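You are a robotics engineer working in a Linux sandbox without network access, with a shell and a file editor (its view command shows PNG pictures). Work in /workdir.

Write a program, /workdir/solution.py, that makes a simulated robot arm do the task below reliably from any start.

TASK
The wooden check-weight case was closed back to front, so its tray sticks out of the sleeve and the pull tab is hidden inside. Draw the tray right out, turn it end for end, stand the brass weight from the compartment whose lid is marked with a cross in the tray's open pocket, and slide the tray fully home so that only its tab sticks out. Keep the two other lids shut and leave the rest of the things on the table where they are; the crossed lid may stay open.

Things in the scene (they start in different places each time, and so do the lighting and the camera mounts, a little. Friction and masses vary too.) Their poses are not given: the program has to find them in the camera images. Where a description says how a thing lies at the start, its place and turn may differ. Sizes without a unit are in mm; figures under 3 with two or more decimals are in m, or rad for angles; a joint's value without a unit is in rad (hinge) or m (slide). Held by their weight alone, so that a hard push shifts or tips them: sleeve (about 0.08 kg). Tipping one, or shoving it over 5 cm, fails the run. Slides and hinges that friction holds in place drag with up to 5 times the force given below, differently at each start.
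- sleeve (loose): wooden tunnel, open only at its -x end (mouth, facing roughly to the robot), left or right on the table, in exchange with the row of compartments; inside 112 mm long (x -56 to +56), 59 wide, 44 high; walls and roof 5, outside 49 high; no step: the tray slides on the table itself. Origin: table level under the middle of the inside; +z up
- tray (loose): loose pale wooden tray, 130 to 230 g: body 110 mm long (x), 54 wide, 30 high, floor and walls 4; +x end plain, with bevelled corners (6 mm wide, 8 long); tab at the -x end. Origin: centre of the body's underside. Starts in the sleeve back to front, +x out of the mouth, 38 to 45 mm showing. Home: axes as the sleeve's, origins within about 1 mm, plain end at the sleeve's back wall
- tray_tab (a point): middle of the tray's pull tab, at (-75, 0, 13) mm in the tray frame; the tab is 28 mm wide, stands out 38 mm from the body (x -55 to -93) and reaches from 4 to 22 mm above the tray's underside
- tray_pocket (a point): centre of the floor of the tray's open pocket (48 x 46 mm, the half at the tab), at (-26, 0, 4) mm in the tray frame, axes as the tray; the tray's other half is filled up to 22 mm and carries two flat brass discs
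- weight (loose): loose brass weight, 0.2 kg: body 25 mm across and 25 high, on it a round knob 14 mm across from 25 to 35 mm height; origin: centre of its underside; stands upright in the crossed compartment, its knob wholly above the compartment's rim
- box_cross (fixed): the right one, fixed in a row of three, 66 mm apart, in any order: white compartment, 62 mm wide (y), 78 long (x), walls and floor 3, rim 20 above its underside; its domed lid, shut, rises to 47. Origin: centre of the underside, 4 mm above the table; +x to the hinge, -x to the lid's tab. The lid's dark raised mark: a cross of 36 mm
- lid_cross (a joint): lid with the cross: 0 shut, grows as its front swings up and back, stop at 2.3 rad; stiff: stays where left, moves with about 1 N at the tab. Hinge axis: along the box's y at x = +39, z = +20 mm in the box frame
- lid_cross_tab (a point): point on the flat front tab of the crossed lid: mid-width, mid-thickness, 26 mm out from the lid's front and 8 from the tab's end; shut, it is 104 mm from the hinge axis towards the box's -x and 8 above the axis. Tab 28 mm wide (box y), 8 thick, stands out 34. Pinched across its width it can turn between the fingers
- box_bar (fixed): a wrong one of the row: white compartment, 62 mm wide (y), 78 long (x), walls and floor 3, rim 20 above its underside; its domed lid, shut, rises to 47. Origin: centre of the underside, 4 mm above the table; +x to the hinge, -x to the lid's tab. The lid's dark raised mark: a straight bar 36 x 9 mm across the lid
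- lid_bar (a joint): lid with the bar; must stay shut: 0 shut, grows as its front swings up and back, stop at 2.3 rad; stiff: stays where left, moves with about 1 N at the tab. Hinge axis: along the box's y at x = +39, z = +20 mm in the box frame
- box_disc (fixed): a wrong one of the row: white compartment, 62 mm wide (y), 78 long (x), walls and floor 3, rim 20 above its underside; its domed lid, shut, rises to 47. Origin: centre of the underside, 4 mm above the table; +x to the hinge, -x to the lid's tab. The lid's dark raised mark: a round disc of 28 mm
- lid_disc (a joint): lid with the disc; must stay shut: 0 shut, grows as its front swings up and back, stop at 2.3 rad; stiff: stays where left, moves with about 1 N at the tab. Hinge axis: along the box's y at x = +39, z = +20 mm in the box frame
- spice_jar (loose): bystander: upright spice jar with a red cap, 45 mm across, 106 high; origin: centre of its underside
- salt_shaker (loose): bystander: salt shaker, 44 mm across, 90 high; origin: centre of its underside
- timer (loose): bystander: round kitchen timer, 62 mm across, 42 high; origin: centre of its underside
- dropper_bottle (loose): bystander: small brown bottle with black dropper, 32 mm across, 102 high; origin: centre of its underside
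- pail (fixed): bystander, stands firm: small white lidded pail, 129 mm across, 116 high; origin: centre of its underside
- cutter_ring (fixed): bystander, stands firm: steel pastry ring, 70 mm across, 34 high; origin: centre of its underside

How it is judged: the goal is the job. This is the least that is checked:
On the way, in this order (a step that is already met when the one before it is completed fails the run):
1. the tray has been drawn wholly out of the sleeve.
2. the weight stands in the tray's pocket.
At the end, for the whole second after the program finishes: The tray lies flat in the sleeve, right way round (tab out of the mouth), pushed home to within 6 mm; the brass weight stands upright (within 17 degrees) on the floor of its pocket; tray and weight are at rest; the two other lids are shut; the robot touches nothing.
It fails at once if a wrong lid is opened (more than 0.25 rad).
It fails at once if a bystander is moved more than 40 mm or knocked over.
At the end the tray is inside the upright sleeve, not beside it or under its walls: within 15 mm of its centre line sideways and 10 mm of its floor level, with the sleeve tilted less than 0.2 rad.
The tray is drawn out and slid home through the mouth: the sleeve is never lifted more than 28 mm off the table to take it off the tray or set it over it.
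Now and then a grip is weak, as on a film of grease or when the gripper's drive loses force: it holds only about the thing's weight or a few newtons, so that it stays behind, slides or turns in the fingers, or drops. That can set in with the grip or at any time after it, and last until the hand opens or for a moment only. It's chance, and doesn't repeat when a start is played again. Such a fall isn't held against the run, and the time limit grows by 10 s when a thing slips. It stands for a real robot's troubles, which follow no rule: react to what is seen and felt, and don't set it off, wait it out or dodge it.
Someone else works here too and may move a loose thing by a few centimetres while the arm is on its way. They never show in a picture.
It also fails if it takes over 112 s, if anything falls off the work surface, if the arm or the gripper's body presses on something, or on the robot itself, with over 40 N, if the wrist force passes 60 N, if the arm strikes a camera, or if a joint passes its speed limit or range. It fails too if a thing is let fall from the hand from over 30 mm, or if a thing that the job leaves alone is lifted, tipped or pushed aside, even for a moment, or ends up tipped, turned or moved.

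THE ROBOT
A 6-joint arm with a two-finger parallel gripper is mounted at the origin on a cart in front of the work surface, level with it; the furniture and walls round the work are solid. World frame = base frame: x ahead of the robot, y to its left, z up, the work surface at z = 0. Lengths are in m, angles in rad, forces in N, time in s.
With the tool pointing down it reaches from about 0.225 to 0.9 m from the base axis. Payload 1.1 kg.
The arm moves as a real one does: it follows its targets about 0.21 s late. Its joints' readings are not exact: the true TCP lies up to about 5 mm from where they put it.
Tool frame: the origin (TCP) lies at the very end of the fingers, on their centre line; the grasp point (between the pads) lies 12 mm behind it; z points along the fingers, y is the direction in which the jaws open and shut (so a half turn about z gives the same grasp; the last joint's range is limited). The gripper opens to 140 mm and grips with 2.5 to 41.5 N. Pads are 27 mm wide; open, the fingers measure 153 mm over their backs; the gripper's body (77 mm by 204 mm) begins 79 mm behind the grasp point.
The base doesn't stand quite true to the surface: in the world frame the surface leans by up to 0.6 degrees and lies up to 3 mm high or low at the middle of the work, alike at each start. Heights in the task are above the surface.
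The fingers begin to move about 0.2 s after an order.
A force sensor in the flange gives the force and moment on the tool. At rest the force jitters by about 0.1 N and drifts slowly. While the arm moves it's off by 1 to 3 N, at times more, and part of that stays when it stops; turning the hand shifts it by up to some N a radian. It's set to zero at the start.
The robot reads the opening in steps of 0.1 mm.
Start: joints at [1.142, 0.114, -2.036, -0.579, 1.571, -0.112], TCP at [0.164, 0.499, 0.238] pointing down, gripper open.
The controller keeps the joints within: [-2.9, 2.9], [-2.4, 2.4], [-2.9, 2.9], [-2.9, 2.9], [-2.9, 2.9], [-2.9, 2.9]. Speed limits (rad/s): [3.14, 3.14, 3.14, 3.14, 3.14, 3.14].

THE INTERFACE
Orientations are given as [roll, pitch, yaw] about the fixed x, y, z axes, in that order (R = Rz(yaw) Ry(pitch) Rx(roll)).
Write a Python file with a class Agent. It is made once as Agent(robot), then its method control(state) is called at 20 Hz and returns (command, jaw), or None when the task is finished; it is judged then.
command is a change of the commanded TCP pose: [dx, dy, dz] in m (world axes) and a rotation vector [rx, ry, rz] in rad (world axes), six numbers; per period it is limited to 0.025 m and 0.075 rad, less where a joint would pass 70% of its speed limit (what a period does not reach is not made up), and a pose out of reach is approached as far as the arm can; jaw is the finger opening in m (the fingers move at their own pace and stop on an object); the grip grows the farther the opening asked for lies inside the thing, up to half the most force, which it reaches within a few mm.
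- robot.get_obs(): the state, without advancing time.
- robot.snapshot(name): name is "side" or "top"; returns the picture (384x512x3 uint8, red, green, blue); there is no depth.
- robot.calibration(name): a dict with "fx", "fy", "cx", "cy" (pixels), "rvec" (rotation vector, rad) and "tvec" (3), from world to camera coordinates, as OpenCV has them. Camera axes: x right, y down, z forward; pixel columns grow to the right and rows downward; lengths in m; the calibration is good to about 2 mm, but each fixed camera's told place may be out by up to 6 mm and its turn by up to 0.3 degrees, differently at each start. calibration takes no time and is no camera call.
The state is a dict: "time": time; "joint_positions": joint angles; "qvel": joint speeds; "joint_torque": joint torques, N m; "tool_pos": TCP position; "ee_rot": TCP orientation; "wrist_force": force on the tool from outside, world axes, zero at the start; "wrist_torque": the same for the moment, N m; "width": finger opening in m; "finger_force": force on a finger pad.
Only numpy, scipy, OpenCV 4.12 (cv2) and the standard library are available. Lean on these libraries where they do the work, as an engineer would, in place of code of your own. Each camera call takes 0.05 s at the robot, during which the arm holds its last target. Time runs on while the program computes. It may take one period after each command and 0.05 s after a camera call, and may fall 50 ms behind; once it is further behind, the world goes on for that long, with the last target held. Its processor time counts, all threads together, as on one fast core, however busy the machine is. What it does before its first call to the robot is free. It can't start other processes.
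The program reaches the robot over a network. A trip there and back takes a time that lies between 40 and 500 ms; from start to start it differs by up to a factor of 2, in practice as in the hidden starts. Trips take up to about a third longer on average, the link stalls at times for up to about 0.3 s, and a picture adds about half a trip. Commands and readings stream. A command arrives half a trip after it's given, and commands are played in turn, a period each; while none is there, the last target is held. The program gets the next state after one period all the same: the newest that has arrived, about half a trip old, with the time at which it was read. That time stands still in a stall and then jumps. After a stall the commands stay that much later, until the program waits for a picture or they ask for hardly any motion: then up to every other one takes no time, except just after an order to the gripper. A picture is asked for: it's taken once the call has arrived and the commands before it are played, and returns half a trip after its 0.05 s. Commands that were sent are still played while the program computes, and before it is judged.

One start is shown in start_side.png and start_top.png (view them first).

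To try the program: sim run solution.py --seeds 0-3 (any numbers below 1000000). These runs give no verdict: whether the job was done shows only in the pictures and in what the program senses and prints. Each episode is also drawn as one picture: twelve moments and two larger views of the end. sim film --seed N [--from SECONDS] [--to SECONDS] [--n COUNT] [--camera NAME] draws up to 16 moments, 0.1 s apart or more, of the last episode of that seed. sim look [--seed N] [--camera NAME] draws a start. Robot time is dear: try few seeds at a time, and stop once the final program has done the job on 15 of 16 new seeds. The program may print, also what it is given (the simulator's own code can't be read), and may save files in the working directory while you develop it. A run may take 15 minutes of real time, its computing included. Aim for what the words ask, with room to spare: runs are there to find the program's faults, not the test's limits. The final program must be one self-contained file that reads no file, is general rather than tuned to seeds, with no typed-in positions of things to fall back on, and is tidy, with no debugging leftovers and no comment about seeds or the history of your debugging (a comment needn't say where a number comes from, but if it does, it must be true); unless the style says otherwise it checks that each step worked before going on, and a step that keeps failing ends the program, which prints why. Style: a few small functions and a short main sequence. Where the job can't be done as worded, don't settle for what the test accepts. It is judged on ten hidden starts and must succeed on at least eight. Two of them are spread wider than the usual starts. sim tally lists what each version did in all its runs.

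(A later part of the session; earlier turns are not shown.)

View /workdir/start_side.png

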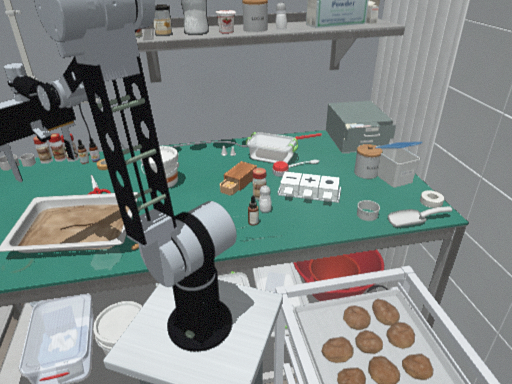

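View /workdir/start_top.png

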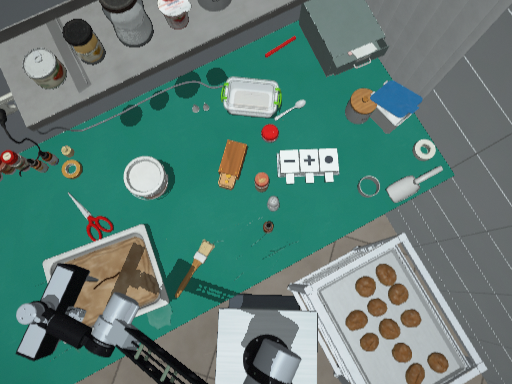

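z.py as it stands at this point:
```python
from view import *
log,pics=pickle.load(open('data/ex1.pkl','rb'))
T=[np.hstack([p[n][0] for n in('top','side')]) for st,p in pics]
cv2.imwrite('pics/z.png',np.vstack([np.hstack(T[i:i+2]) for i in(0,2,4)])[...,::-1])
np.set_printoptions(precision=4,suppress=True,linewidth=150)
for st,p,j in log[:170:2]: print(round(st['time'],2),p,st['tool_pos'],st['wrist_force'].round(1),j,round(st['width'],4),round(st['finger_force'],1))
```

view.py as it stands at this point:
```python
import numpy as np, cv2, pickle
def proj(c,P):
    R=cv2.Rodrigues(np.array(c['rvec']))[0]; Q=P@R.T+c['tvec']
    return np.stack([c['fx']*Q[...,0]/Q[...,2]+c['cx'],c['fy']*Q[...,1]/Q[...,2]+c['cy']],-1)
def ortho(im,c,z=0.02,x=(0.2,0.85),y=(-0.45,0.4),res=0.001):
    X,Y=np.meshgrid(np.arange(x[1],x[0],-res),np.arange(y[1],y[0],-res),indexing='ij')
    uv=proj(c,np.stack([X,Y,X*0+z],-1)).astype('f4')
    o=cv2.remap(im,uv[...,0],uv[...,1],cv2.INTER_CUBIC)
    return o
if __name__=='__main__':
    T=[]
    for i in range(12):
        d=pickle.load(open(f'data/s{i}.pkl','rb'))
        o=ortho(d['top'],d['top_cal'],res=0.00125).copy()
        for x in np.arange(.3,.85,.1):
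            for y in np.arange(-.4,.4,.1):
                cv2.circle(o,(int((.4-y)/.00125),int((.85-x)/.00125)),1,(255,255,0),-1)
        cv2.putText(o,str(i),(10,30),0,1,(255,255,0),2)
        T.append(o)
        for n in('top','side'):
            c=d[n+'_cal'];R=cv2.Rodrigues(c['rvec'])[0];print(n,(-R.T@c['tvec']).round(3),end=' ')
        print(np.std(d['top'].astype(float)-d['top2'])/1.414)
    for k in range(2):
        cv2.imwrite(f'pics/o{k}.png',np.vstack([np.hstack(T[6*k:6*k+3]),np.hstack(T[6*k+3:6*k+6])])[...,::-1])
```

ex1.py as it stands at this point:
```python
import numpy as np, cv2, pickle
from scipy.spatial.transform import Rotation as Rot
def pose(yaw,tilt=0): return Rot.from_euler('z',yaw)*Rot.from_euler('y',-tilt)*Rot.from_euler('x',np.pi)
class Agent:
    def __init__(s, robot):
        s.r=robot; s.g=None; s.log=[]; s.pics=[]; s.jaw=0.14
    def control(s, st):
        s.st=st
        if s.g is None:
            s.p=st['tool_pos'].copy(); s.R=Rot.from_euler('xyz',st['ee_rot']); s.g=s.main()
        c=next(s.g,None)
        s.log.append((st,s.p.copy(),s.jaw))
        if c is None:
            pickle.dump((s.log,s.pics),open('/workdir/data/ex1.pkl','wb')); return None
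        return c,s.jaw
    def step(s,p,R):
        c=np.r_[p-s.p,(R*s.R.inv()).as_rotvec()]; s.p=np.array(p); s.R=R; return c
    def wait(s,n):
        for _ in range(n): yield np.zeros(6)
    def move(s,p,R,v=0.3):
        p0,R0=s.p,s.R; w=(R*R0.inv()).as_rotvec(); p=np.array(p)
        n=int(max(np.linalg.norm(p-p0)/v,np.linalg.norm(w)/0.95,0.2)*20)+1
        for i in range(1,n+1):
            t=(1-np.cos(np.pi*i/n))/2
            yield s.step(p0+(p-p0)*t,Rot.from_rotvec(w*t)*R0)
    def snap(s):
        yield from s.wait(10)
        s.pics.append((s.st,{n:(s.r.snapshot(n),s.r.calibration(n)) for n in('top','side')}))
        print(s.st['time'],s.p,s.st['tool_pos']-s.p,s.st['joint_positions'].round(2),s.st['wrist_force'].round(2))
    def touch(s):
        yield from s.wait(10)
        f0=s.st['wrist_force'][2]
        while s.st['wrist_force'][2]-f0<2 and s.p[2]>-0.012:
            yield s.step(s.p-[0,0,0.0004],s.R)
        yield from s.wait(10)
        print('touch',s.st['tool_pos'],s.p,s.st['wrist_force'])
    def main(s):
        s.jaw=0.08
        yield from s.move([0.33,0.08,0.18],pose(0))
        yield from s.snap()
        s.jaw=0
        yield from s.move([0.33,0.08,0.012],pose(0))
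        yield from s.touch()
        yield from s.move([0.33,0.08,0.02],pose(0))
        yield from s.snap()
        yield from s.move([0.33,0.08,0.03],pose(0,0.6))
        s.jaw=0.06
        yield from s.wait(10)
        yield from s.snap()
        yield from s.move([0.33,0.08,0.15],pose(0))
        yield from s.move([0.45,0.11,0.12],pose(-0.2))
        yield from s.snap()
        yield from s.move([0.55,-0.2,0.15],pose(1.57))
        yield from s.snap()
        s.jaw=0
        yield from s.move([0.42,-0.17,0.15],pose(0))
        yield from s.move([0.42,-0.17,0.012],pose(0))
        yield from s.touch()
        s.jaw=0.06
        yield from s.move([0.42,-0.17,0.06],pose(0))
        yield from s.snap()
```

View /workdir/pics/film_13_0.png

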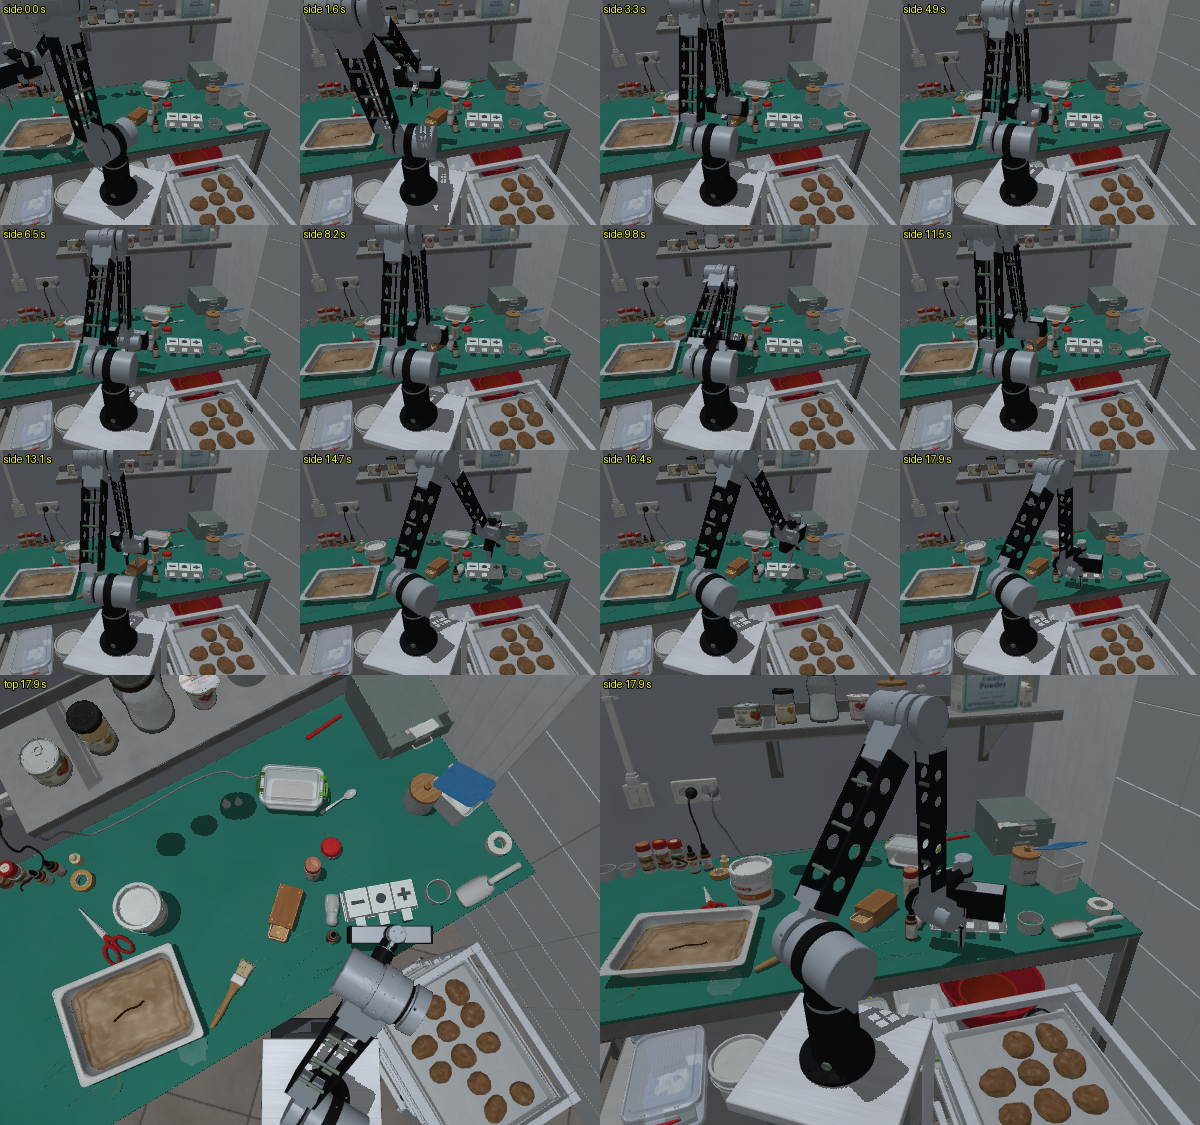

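```bash
cd /workdir; python3 - <<'E'
s=open('ex1.py').read()
s=s[:s.index('    def main(s):')]
s=s.replace("        print(s.st['time'],s.p,","        pickle.dump((s.log,s.pics),open('/workdir/data/ex1.pkl','wb'))\n        print(s.st['time'],s.p,")
s+='''    def main(s):
        s.jaw=0.08
        yield from s.move([0.36,0.08,0.18],pose(0))
        yield from s.snap()
        s.jaw=0
        yield from s.move([0.36,0.08,0.012],pose(0),0.2)
        yield from s.touch()
        yield from s.move([0.36,0.08,0.03],pose(0))
        yield from s.snap()
        s.jaw=0.08
        yield from s.move([0.46,0.11,0.08],pose(-0.2),0.2)
        yield from s.snap()
        yield from s.move([0.46,0.11,0.16],pose(-0.2),0.2)
        yield from s.move([0.55,-0.3,0.16],pose(0.9))
        yield from s.snap()
        s.jaw=0.03
        yield from s.move([0.45,-0.5,0.16],pose(-0.6,0.1))
        yield from s.snap()
        yield from s.move([0.33,-0.2,0.16],pose(0))
        yield from s.snap()
'''
open('ex1.py','w').write(s)
E
sim run ex1.py --seeds 0; python3 z.py
```

View /workdir/pics/z.png

```text
seed 0: ran (18.42 s)
  peaks (forces smoothed over 0.04 s; joint_speed as a share of its limit): {'wrist_N': 48.62, 'joint_speed': 0.63}
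  printed:
    2.0333 [0.36 0.08 0.18] [-0.0010156   0.00196296  0.00068618] [ 0.06 -0.15 -2.49 -0.77  1.57  0.06] [ 7.24 -6.53 -0.46]
    touch [ 0.3603611   0.0806304  -0.00321743] [ 0.36    0.08   -0.0068] [-10.62852868  -9.23910356  44.93205361]
    7.5083 [0.36 0.08 0.03] [ 0.00052827  0.00063486 -0.0008912 ] [ 0.06  0.44 -2.64 -1.51  1.57  0.06] [ 7.28 -7.08 -0.59]
    9.1 [0.46 0.11 0.08] [-0.00138693  0.00018384 -0.000311  ] [ 0.11  0.35 -2.35 -1.13  1.57  0.31] [ 6.24 -9.45 -0.46]
    11.8917 [ 0.55 -0.3   0.16] [0.00022879 0.00267765 0.00113677] [-0.59  0.43 -1.86 -0.71  1.57 -1.49] [ 3.39 -1.11 -0.62]
    14.4833 [ 0.45 -0.5   0.16] [0.00053467 0.00136967 0.00065355] [-0.94  0.5  -1.8  -0.82  1.6  -0.34] [  6.24 -12.49   0.78]
    16.575 [ 0.33 -0.2   0.16] [ 0.00114178 -0.00127677  0.00084151] [-0.7  -0.04 -2.48 -0.86  1.57 -0.7 ] [ 7.2  -7.54 -0.33]
seed 0 drawn, picture: /workdir/pics/film_14_0.png
1 run
0.0 [0.1637 0.4972 0.2376] [0.1632 0.4982 0.2377] [0. 0. 0.] 0.08 0.1397 0.0
0.04 [0.1675 0.4892 0.2365] [0.1632 0.4982 0.2377] [ 0.2 -0.1  0. ] 0.08 0.1397 0.0
0.13 [0.1748 0.4735 0.2343] [0.1632 0.4982 0.2377] [-0.1 -0.1  0.1] 0.08 0.1397 0.0
0.23 [0.1856 0.4507 0.2312] [0.1634 0.4978 0.238 ] [-0.8  0.2 -0.4] 0.08 0.1397 0.0
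0.33 [0.1992 0.4217 0.2272] [0.1656 0.4936 0.2376] [-1.   0.7  0.2] 0.08 0.1322 0.0
0.44 [0.2152 0.3876 0.2225] [0.1712 0.4819 0.2359] [ 0.1 -0.   0.2] 0.08 0.1107 0.0
0.54 [0.2331 0.3498 0.2172] [0.1783 0.4677 0.2342] [-0.5  0.6 -1.1] 0.08 0.0891 0.0
0.64 [0.252  0.3096 0.2117] [0.1885 0.4473 0.2315] [0.4 1.9 0.4] 0.08 0.0811 0.0
0.73 [0.2713 0.2686 0.206 ] [0.2006 0.4226 0.2283] [ 0.6 -0.2 -0.4] 0.08 0.0802 0.0
0.83 [0.2902 0.2284 0.2005] [0.2165 0.3904 0.2241] [ 0.6 -0.7  0.5] 0.08 0.0801 0.0
0.93 [0.308  0.1905 0.1953] [0.2342 0.3542 0.2193] [ 2.7 -1.3 -1.6] 0.08 0.0801 0.0
1.03 [0.324  0.1564 0.1906] [0.253  0.3155 0.214 ] [ 4.1 -0.7  1. ] 0.08 0.0801 0.0
1.13 [0.3377 0.1275 0.1866] [0.272  0.2758 0.2085] [ 5.3 -1.6 -0.6] 0.08 0.0801 0.0
1.23 [0.3484 0.1047 0.1834] [0.2905 0.2367 0.203 ] [ 5.5 -3.1 -0.5] 0.08 0.0801 0.0
1.34 [0.3558 0.089  0.1812] [0.309  0.1966 0.1973] [ 5.5 -4.1 -1.6] 0.08 0.0801 0.0
1.44 [0.3595 0.081  0.1801] [0.3242 0.1633 0.1929] [ 6.9 -6.6 -0.3] 0.08 0.0801 0.0
1.53 [0.36 0.08 0.18] [0.3361 0.1368 0.1894] [ 5.7 -5.5 -0.6] 0.08 0.0801 0.0
1.63 [0.36 0.08 0.18] [0.3462 0.1135 0.1861] [ 7.3 -7.   0.8] 0.08 0.0801 0.0
1.74 [0.36 0.08 0.18] [0.3535 0.0958 0.1834] [ 7.9 -7.  -0.2] 0.08 0.0801 0.0
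1.84 [0.36 0.08 0.18] [0.3567 0.0869 0.1817] [ 6.9 -7.4 -0.3] 0.08 0.0801 0.0
1.94 [0.36 0.08 0.18] [0.3581 0.0832 0.1808] [ 7.5 -7.  -0.5] 0.08 0.0801 0.0
2.03 [0.36   0.08   0.1786] [0.359  0.082  0.1807] [ 7.2 -6.5 -0.5] 0 0.0801 0.0
2.67 [0.36   0.08   0.1674] [0.3603 0.0808 0.1807] [ 6.6 -6.9 -0.7] 0 0.0801 0.0
2.76 [0.36   0.08   0.1466] [0.3603 0.0807 0.1807] [ 6.7 -6.8 -0.9] 0 0.0801 0.0
2.86 [0.36  0.08  0.119] [0.3614 0.0808 0.1805] [ 6.5 -7.3  0.3] 0 0.0801 0.0
2.97 [0.36   0.08   0.0882] [0.3623 0.0808 0.1745] [ 7.2 -6.9  1.3] 0 0.0711 0.0
3.07 [0.36   0.08   0.0586] [0.363  0.0809 0.1609] [ 7.2 -7.1  1.1] 0 0.0511 0.0
3.17 [0.36   0.08   0.0339] [0.3638 0.0809 0.1396] [ 6.7 -7.3  0.1] 0 0.0295 0.0
3.27 [0.36   0.08   0.0177] [0.3644 0.081  0.1126] [ 7.2 -7.5  1.3] 0 0.0081 0.0
3.35 [0.36  0.08  0.012] [0.3644 0.081  0.0884] [ 6.6 -8.7  0.4] 0 0.0014 0.0
3.47 [0.36  0.08  0.012] [0.3634 0.0809 0.0563] [ 6.6 -7.  -0.2] 0 0.0004 0.0
3.56 [0.36  0.08  0.012] [0.3621 0.0808 0.0361] [ 7.5 -8.6 -1.1] 0 0.0004 0.0
3.67 [0.36  0.08  0.012] [0.3606 0.0807 0.021 ] [ 6.6 -7.3 -0.7] 0 0.0004 0.0
3.76 [0.36  0.08  0.012] [0.3604 0.0807 0.0157] [ 7.  -7.3 -0.4] 0 0.0004 0.0
3.87 [0.36  0.08  0.012] [0.3609 0.0807 0.0141] [ 6.8 -7.7 -0. ] 0 0.0004 0.0
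3.96 [0.36   0.08   0.0112] [0.3611 0.0807 0.0139] [ 6.8 -7.5  0.3] 0 0.0004 0.0
4.07 [0.36   0.08   0.0104] [0.361  0.0807 0.0137] [ 6.6 -7.1  0.6] 0 0.0004 0.0
4.17 [0.36   0.08   0.0096] [0.3609 0.0807 0.0134] [ 6.6 -7.3  0.2] 0 0.0004 0.0
4.27 [0.36   0.08   0.0088] [0.3607 0.0807 0.0128] [ 7.2 -7.4  0.2] 0 0.0004 0.0
4.35 [0.36  0.08  0.008] [0.3606 0.0806 0.0121] [ 6.9 -7.6 -0.4] 0 0.0004 0.0
4.46 [0.36   0.08   0.0072] [0.3604 0.0806 0.0112] [ 7.1 -7.4 -0.2] 0 0.0004 0.0
4.57 [0.36   0.08   0.0064] [0.3604 0.0806 0.0103] [ 7.1 -7.5  0. ] 0 0.0004 0.0
4.67 [0.36   0.08   0.0056] [0.3603 0.0806 0.0094] [ 6.7 -7.7 -0.2] 0 0.0004 0.0
4.76 [0.36   0.08   0.0048] [0.3603 0.0806 0.0087] [ 6.8 -7.5 -0.1] 0 0.0004 0.0
4.86 [0.36  0.08  0.004] [0.3603 0.0806 0.0079] [ 6.8 -7.6 -0.1] 0 0.0004 0.0
4.97 [0.36   0.08   0.0032] [0.3603 0.0806 0.007 ] [ 6.8 -7.3  0. ] 0 0.0004 0.0
5.07 [0.36   0.08   0.0024] [0.3602 0.0806 0.0062] [ 6.9 -7.6 -0.2] 0 0.0004 0.0
5.16 [0.36   0.08   0.0016] [0.3602 0.0806 0.0055] [ 6.3 -7.8 -0.2] 0 0.0004 0.0
5.27 [0.36   0.08   0.0008] [0.3601 0.0806 0.0046] [ 6.9 -7.9  0.4] 0 0.0004 0.0
5.36 [0.36 0.08 0.  ] [0.3601 0.0806 0.0039] [ 6.8 -7.3  0.4] 0 0.0004 0.0
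5.46 [ 0.36    0.08   -0.0008] [0.36   0.0806 0.003 ] [ 6.7 -7.8  0.2] 0 0.0004 0.0
5.57 [ 0.36    0.08   -0.0016] [0.36   0.0806 0.0022] [ 6.8 -7.7  0.2] 0 0.0004 0.0
5.67 [ 0.36    0.08   -0.0024] [0.3599 0.0806 0.0014] [ 7.1 -7.5  0.4] 0 0.0004 0.0
5.77 [ 0.36    0.08   -0.0032] [0.3598 0.0806 0.0005] [ 7.1 -7.5  0. ] 0 0.0004 0.0
5.86 [ 0.36   0.08  -0.004] [ 0.3599  0.0806 -0.0002] [ 7.1 -7.2  0.1] 0 0.0004 0.0
5.97 [ 0.36    0.08   -0.0048] [ 0.3601  0.0806 -0.001 ] [ 7.2 -7.7  0.4] 0 0.0004 0.0
6.06 [ 0.36    0.08   -0.0056] [ 0.3602  0.0806 -0.0017] [ 7.1 -7.2 -0. ] 0 0.0004 0.0
6.17 [ 0.36    0.08   -0.0064] [ 0.3603  0.0806 -0.0026] [ 6.9 -7.1  0.1] 0 0.0004 0.0
6.27 [ 0.36    0.08   -0.0068] [ 0.3603  0.0806 -0.0031] [-0.7 -8.6 14.9] 0 0.0004 7.7
6.37 [ 0.36    0.08   -0.0068] [ 0.3603  0.0806 -0.0032] [-3.5 -8.7 24. ] 0 0.0004 12.1
6.47 [ 0.36    0.08   -0.0068] [ 0.3604  0.0806 -0.0032] [-7.5 -9.  35.3] 0 0.0004 17.6
6.57 [ 0.36    0.08   -0.0068] [ 0.3604  0.0806 -0.0032] [-9.6 -9.4 41.7] 0 0.0004 21.0
6.66 [ 0.36    0.08   -0.0068] [ 0.3604  0.0806 -0.0032] [-10.3  -9.1  44.2] 0 0.0004 22.0
6.77 [ 0.36    0.08   -0.0033] [ 0.3604  0.0806 -0.0032] [-10.6  -9.2  44.9] 0 0.0004 22.5
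6.87 [0.36   0.08   0.0173] [ 0.3604  0.0806 -0.0032] [-10.8  -9.1  45.1] 0 0.0004 22.6
6.97 [0.36 0.08 0.03] [ 0.3604  0.0806 -0.0032] [-10.9  -9.2  45.2] 0 0.0004 22.6
7.07 [0.36 0.08 0.03] [ 0.3601  0.0806 -0.003 ] [ 7.6 -7.3 -0.7] 0 0.0004 0.0
7.17 [0.36 0.08 0.03] [0.359  0.0805 0.0043] [ 7.1 -6.4 -0. ] 0 0.0004 0.0
7.27 [0.36 0.08 0.03] [0.3608 0.0807 0.0181] [ 6.6 -6.6  0.3] 0 0.0004 0.0
7.37 [0.36 0.08 0.03] [0.3617 0.0807 0.0263] [ 7.1 -7.2  0.3] 0 0.0004 0.0
7.47 [0.36 0.08 0.03] [0.3609 0.0807 0.0288] [ 7.3 -7.6 -0.6] 0 0.0004 0.0
8.04 [0.3667 0.082  0.0333] [0.3603 0.0806 0.0306] [ 7.4 -6.9 -0.6] 0.08 0.0004 0.0
8.15 [0.385  0.0875 0.0425] [0.3603 0.0806 0.0307] [ 7.6 -6.9 -0.5] 0.08 0.0004 0.0
8.25 [0.41  0.095 0.055] [0.3604 0.0806 0.0307] [ 7.2 -7.5 -0.3] 0.08 0.0004 0.0
8.36 [0.435  0.1025 0.0675] [0.3635 0.0817 0.032 ] [ 5.9 -8.8 -0.7] 0.08 0.0013 0.0
8.46 [0.4533 0.108  0.0767] [0.3746 0.085  0.037 ] [ 5.6 -8.  -0.4] 0.08 0.0173 0.0
8.55 [0.46 0.11 0.08] [0.3918 0.0899 0.0451] [ 6.3 -8.5 -0.8] 0.08 0.0366 0.0
8.65 [0.46 0.11 0.08] [0.4146 0.0965 0.0563] [  6.8 -10.4  -1.2] 0.08 0.0582 0.0
8.76 [0.46 0.11 0.08] [0.4374 0.1032 0.0681] [ 9.  -8.3 -0. ] 0.08 0.0768 0.0
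8.86 [0.46 0.11 0.08] [0.4511 0.1074 0.0756] [ 7.2 -8.9 -0.4] 0.08 0.0796 0.0
8.96 [0.46 0.11 0.08] [0.4567 0.1094 0.0788] [ 6.7 -9.8 -0. ] 0.08 0.0799 0.0
9.04 [0.46 0.11 0.08] [0.4581 0.11   0.0795] [ 6.3 -9.6 -0.2] 0.08 0.0799 0.0
9.63 [0.46   0.11   0.0917] [0.4602 0.1107 0.0806] [ 6.8 -9.3 -0.3] 0.08 0.0801 0.0
9.73 [0.46 0.11 0.12] [0.4602 0.1107 0.0807] [ 6.6 -9.5 -0.3] 0.08 0.0801 0.0
9.83 [0.46   0.11   0.1483] [0.46   0.1106 0.081 ] [ 7.  -9.5 -0.4] 0.08 0.0801 0.0
```

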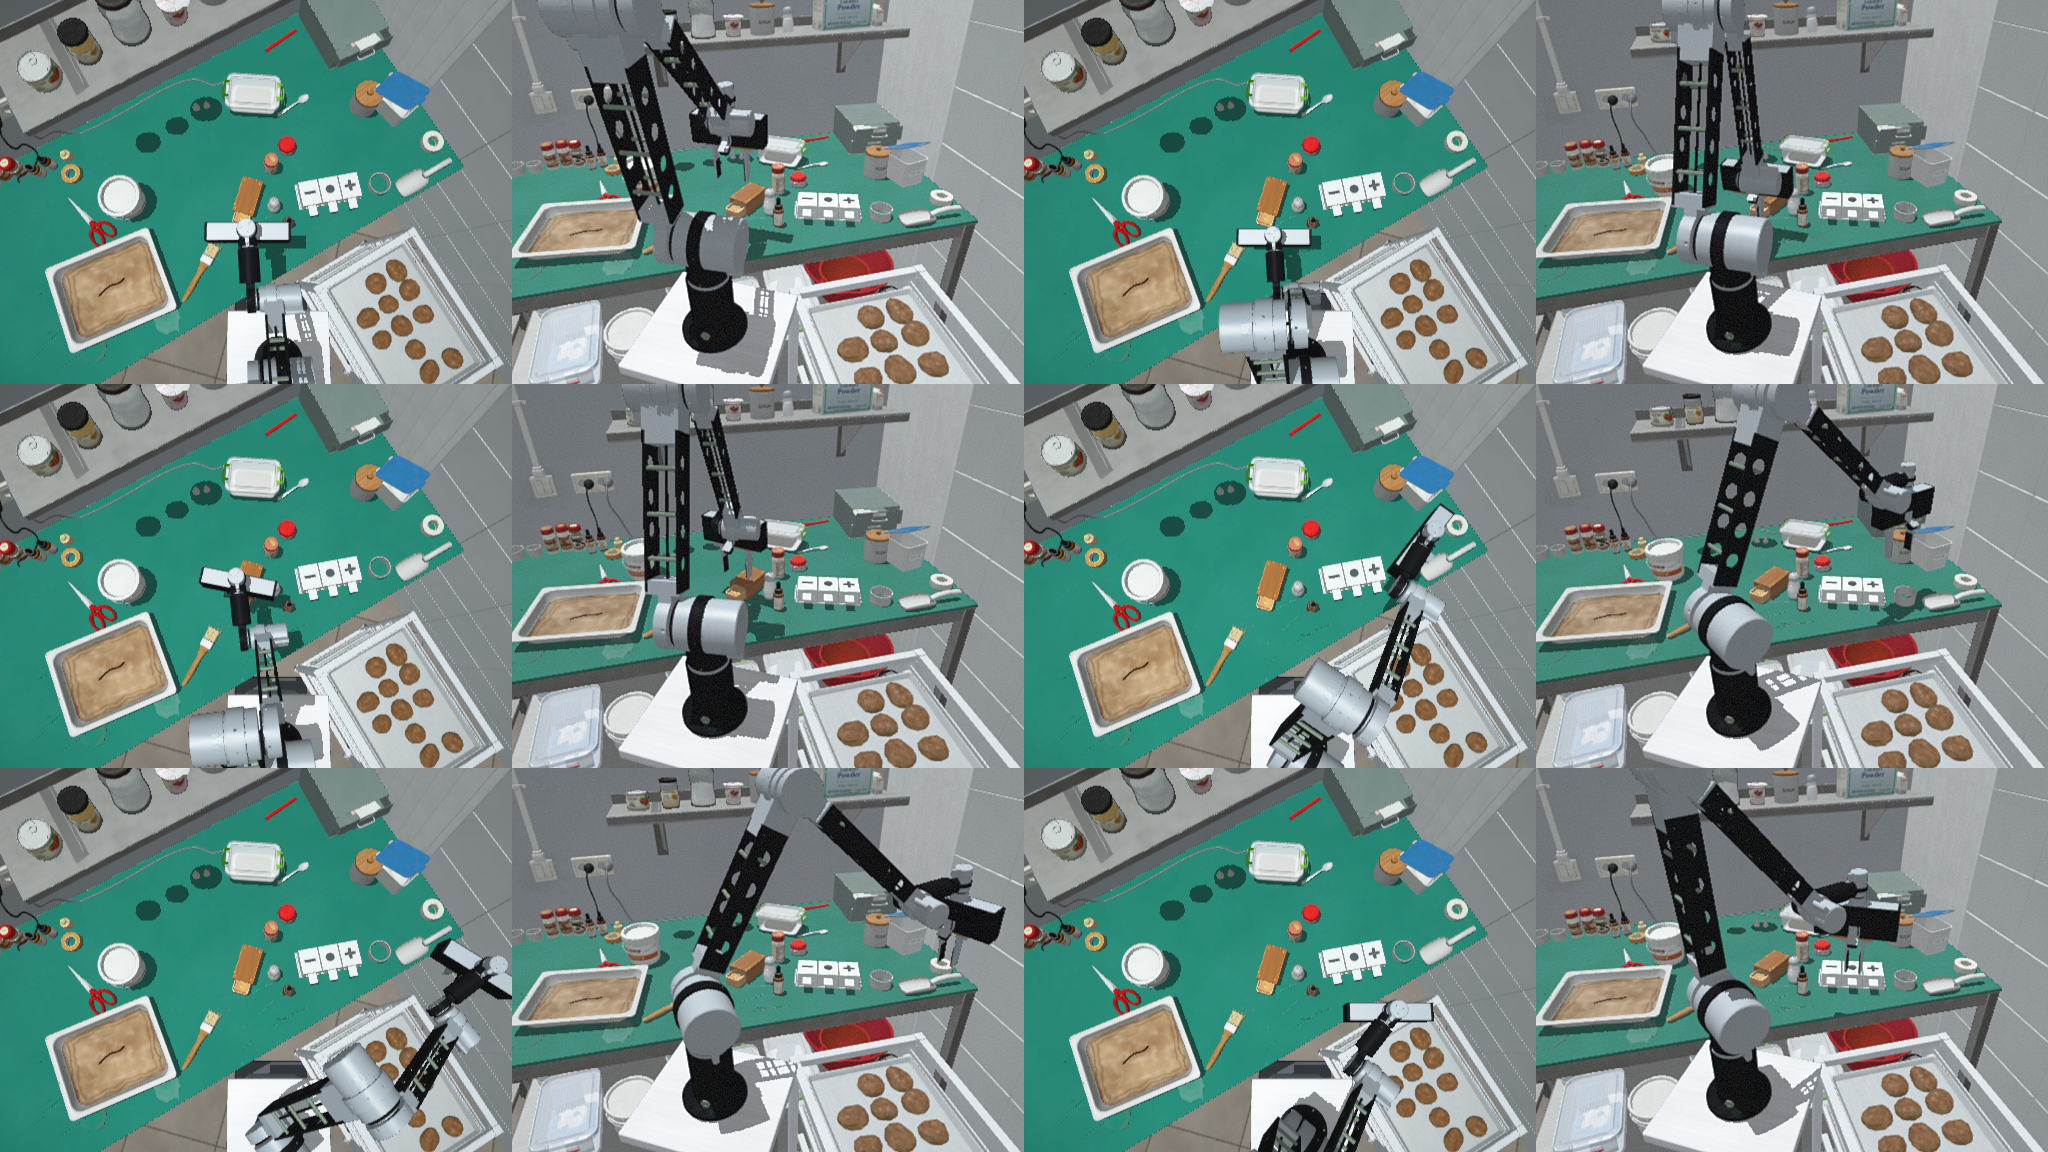

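```bash
cd /workdir; cat > z.py <<'E'
from view import *
from scipy.spatial.transform import Rotation as Rot
log,pics=pickle.load(open('data/ex1.pkl','rb'))
T=[]
for st,p in pics:
    row=[]
    for n in('top','side'):
        im,c=p[n]; u=proj(c,st['tool_pos']+[0,0,0.1]).round().astype(int)
        k=5; a=cv2.getRectSubPix(im,(121,101),(float(u[0]),float(u[1])))
        a=(255*(a/255.)**0.7).astype('u1')
        a=cv2.resize(a,None,fx=k,fy=k,interpolation=cv2.INTER_NEAREST)
        R=Rot.from_euler('xyz',st['ee_rot']).as_matrix()
        for P in [[0,0,0]]+[[x,y,z] for x in(-.0385,.0385) for y in(-.102,.102) for z in(-.091,)]:
            v=(proj(c,st['tool_pos']+R@P)-u+[60.5,50.5])*k
            cv2.circle(a,tuple(v.astype(int)),3,(255,0,255),-1)
        row.append(a)
    T.append(row)
cv2.imwrite('pics/z.png',np.vstack([np.hstack([T[i][j] for i in I]) for I in((0,1,2),(3,4,5)) for j in(0,1)])[...,::-1])
from scipy.optimize import least_squares
Q=np.array([l[0]['joint_positions'] for l in log]);P=np.array([l[0]['tool_pos'] for l in log]);Z=np.array([Rot.from_euler('xyz',l[0]['ee_rot']).as_matrix()[:,2] for l in log])
def f(x):
    h,a,b,c,d,e=x
    t2=Q[:,1];t3=t2-Q[:,2];t4=t3+Q[:,3]
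    r=a*np.sin(t2)+b*np.sin(t3)+c*np.sin(t4);z=h+a*np.cos(t2)+b*np.cos(t3)+c*np.cos(t4)
    return (np.c_[r*np.cos(Q[:,0])-d*np.sin(Q[:,0]),r*np.sin(Q[:,0])+d*np.cos(Q[:,0]),z]+e*Z-P).ravel()
r=least_squares(f,[.2,.5,.4,.2,.05,.2]);print(r.x,np.abs(r.fun).max())
# rack height
d=pickle.load(open('data/s0.pkl','rb'))
cv2.imwrite('pics/z2.png',np.hstack([cv2.resize(d[n][200:384,230:512],None,fx=3,fy=3) for n in('top','side')])[...,::-1])
E
python3 z.py
```

View /workdir/pics/z.png

View /workdir/pics/z2.png

```text
[0.2455  0.43675 0.38019 0.15383 0.05868 0.23301] 3.3306690738754696e-16
```

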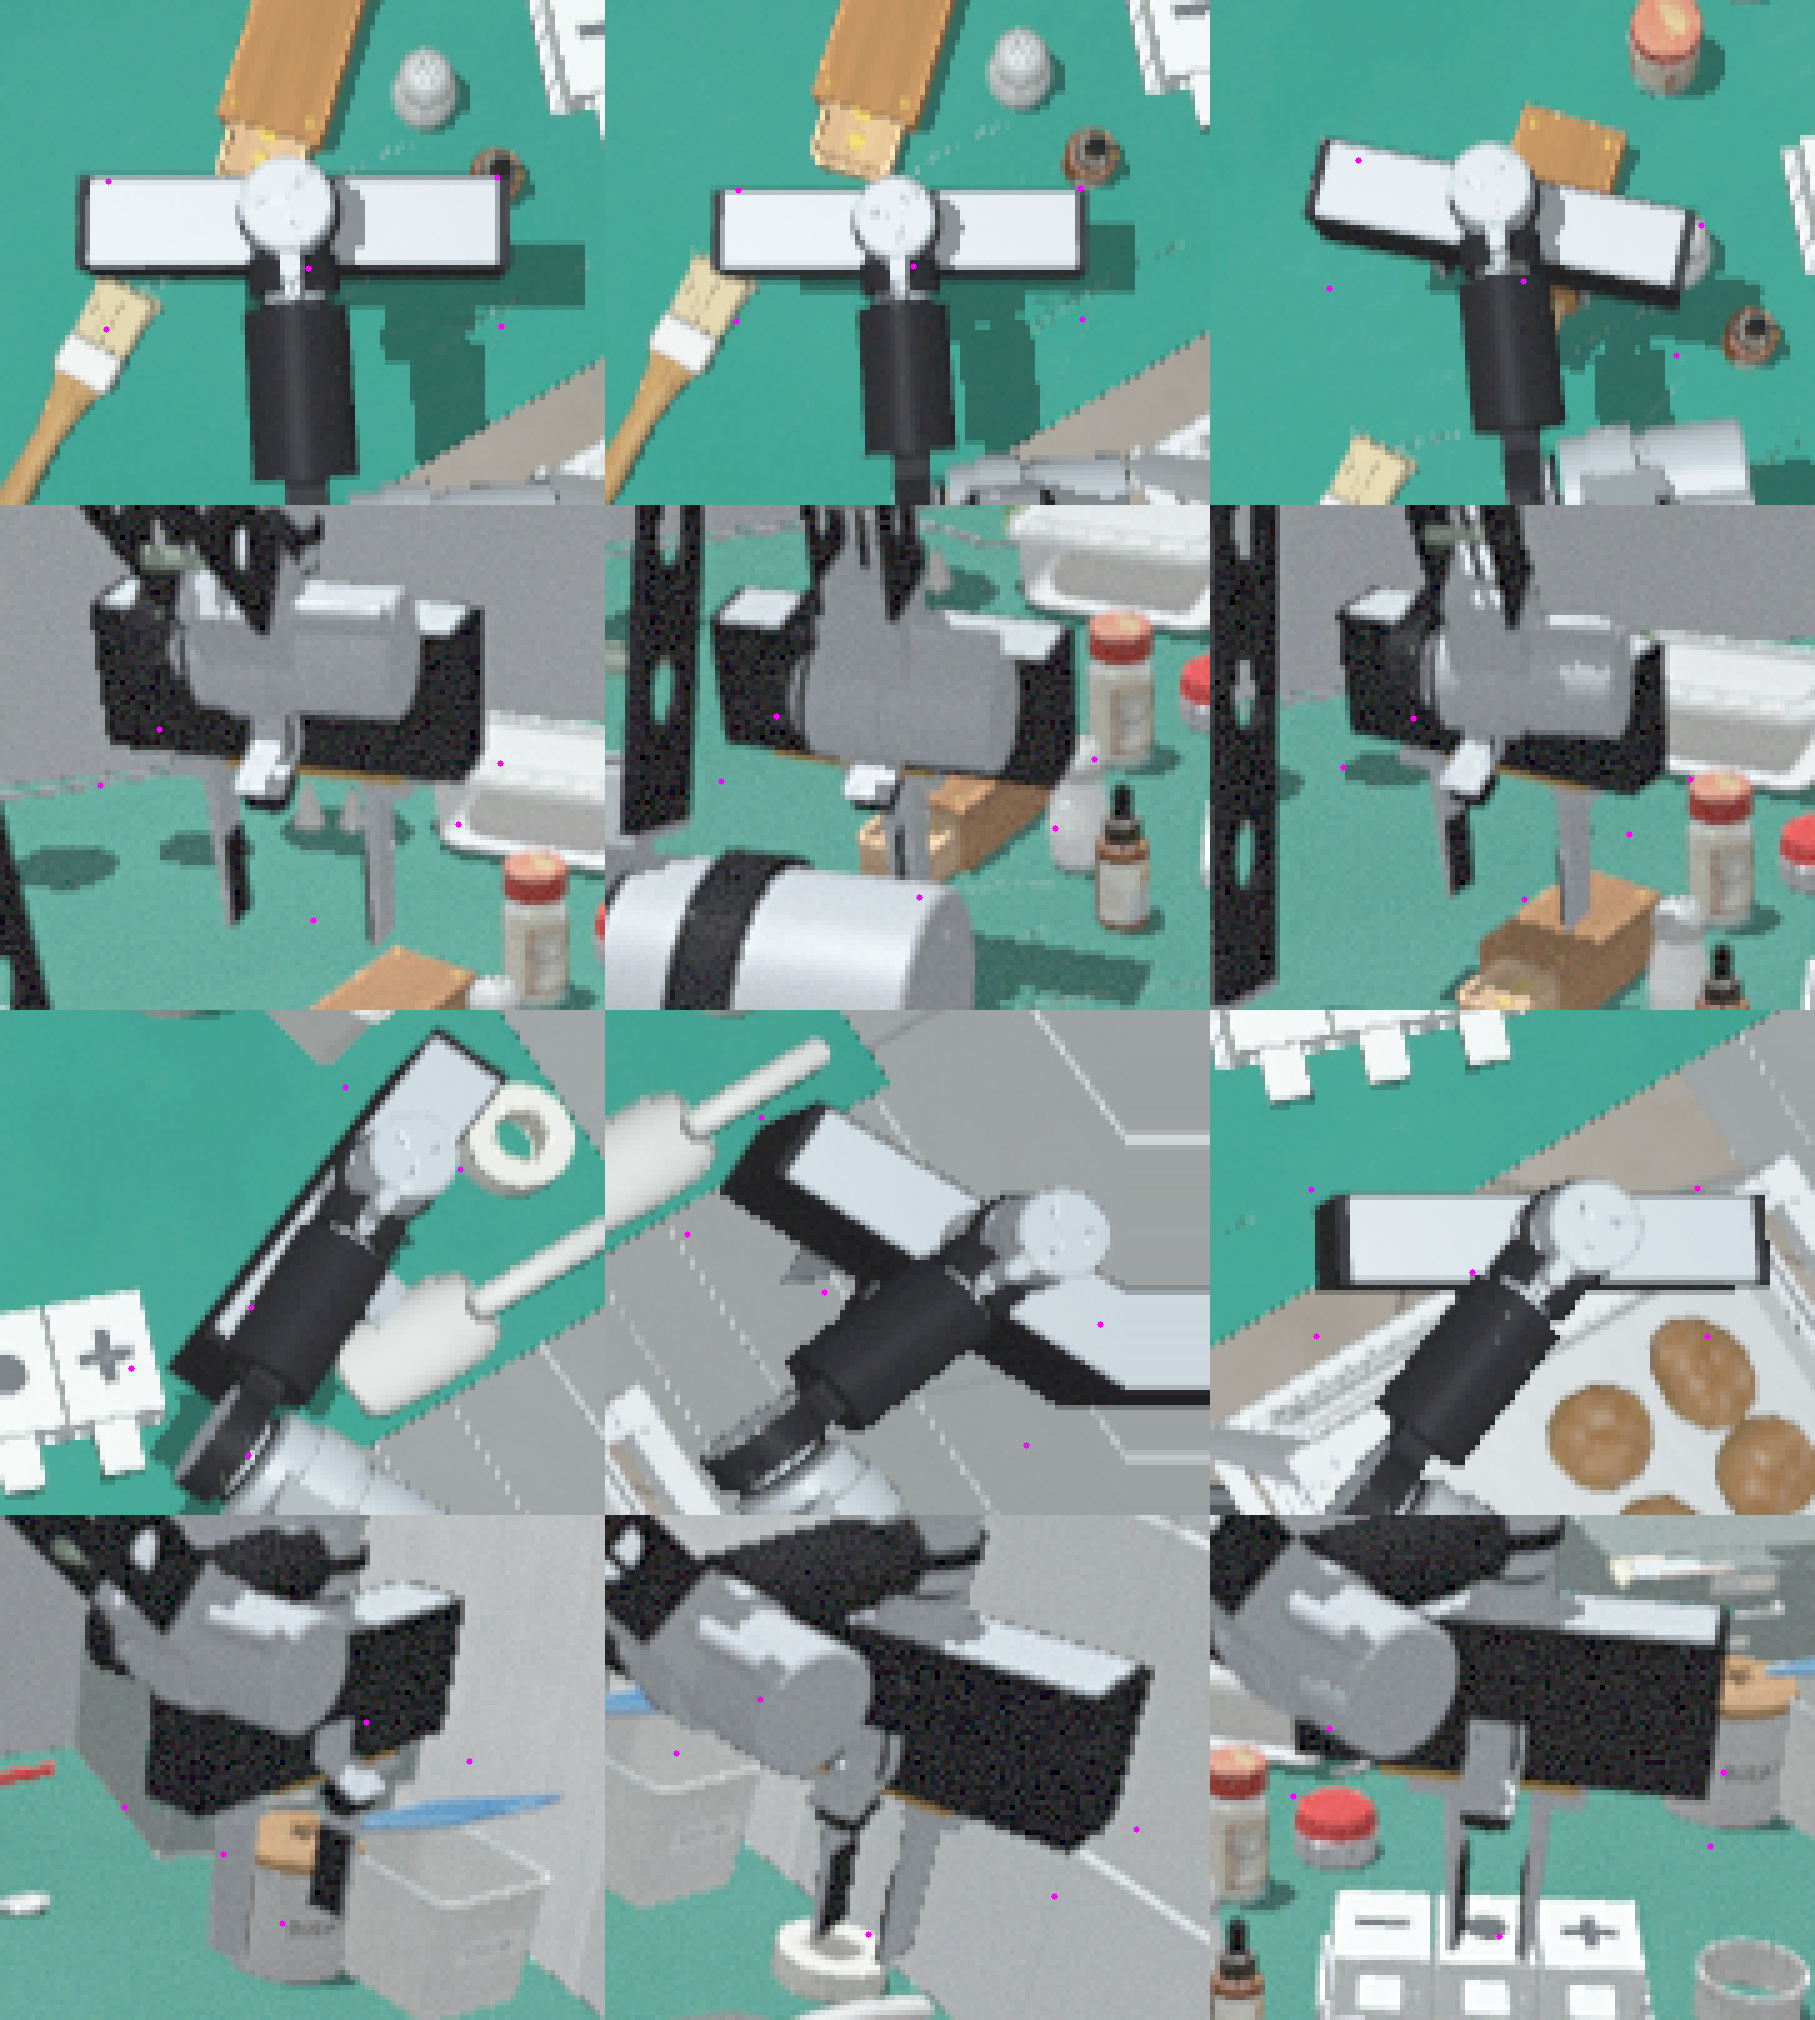

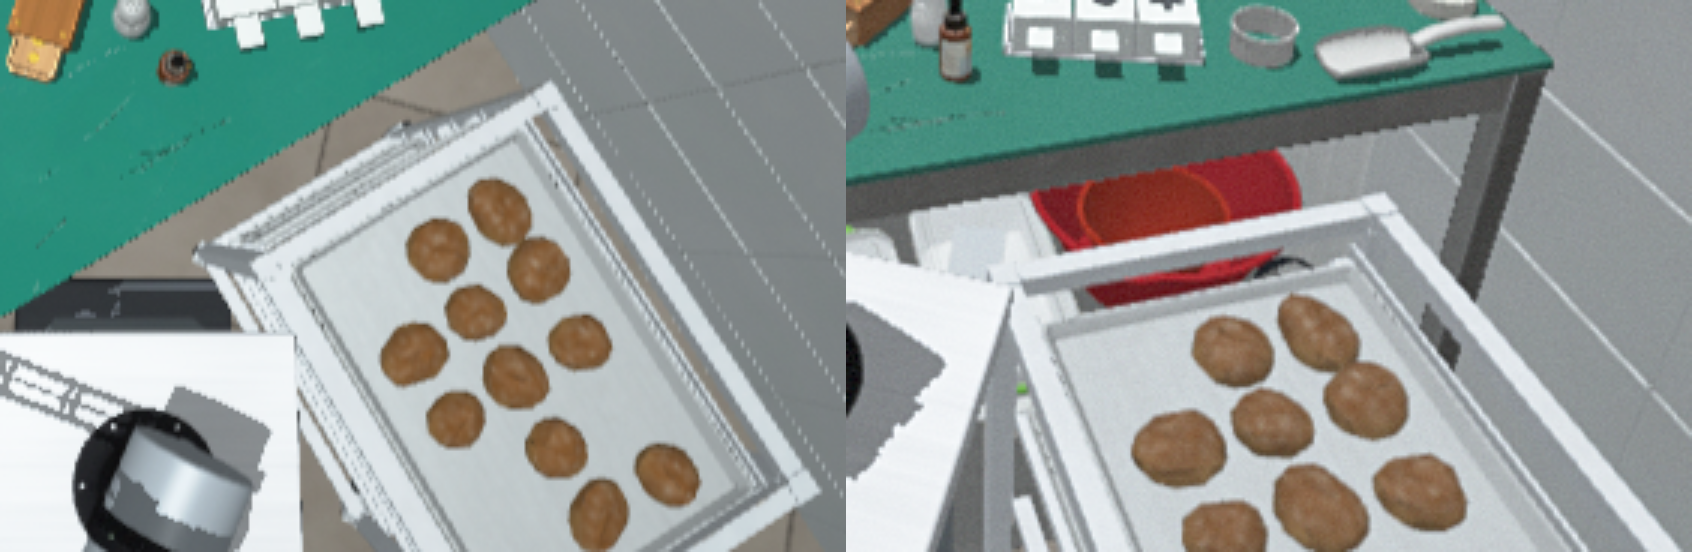

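```bash
cd /workdir; mkdir -p looks; time (for s in $(seq 100 159); do f=$(sim look --seed $s --camera top | awk '{print $2}'); mv $f looks/$s.png; done)
cat > z.py <<'E'
from view import *
d=pickle.load(open('data/s0.pkl','rb'))
T=[cv2.putText(cv2.imread(f'looks/{s}.png')[100:300,130:400].copy(),str(s),(5,15),0,.5,(0,255,255)) for s in range(100,160)]
cv2.imwrite('pics/z.png',np.vstack([np.hstack(T[i:i+7]) for i in range(0,56,7)]))
def PM(c):
    return np.array([[c['fx'],0,c['cx']],[0,c['fy'],c['cy']],[0,0,1]])@np.c_[cv2.Rodrigues(c['rvec'])[0],c['tvec']]
X=cv2.triangulatePoints(PM(d['top_cal']),PM(d['side_cal']),np.array([[230+548/3],[200+92/3]]),np.array([[230+(1380-846)/3],[200+203/3]]));print((X/X[3]).ravel())
E
python3 z.py
```

View /workdir/pics/z.png

```text
[ 0.40975507 -0.46743437 -0.07666539  1.        ]

real	1m59.395s
user	0m1.329s
sys	0m0.327s
```

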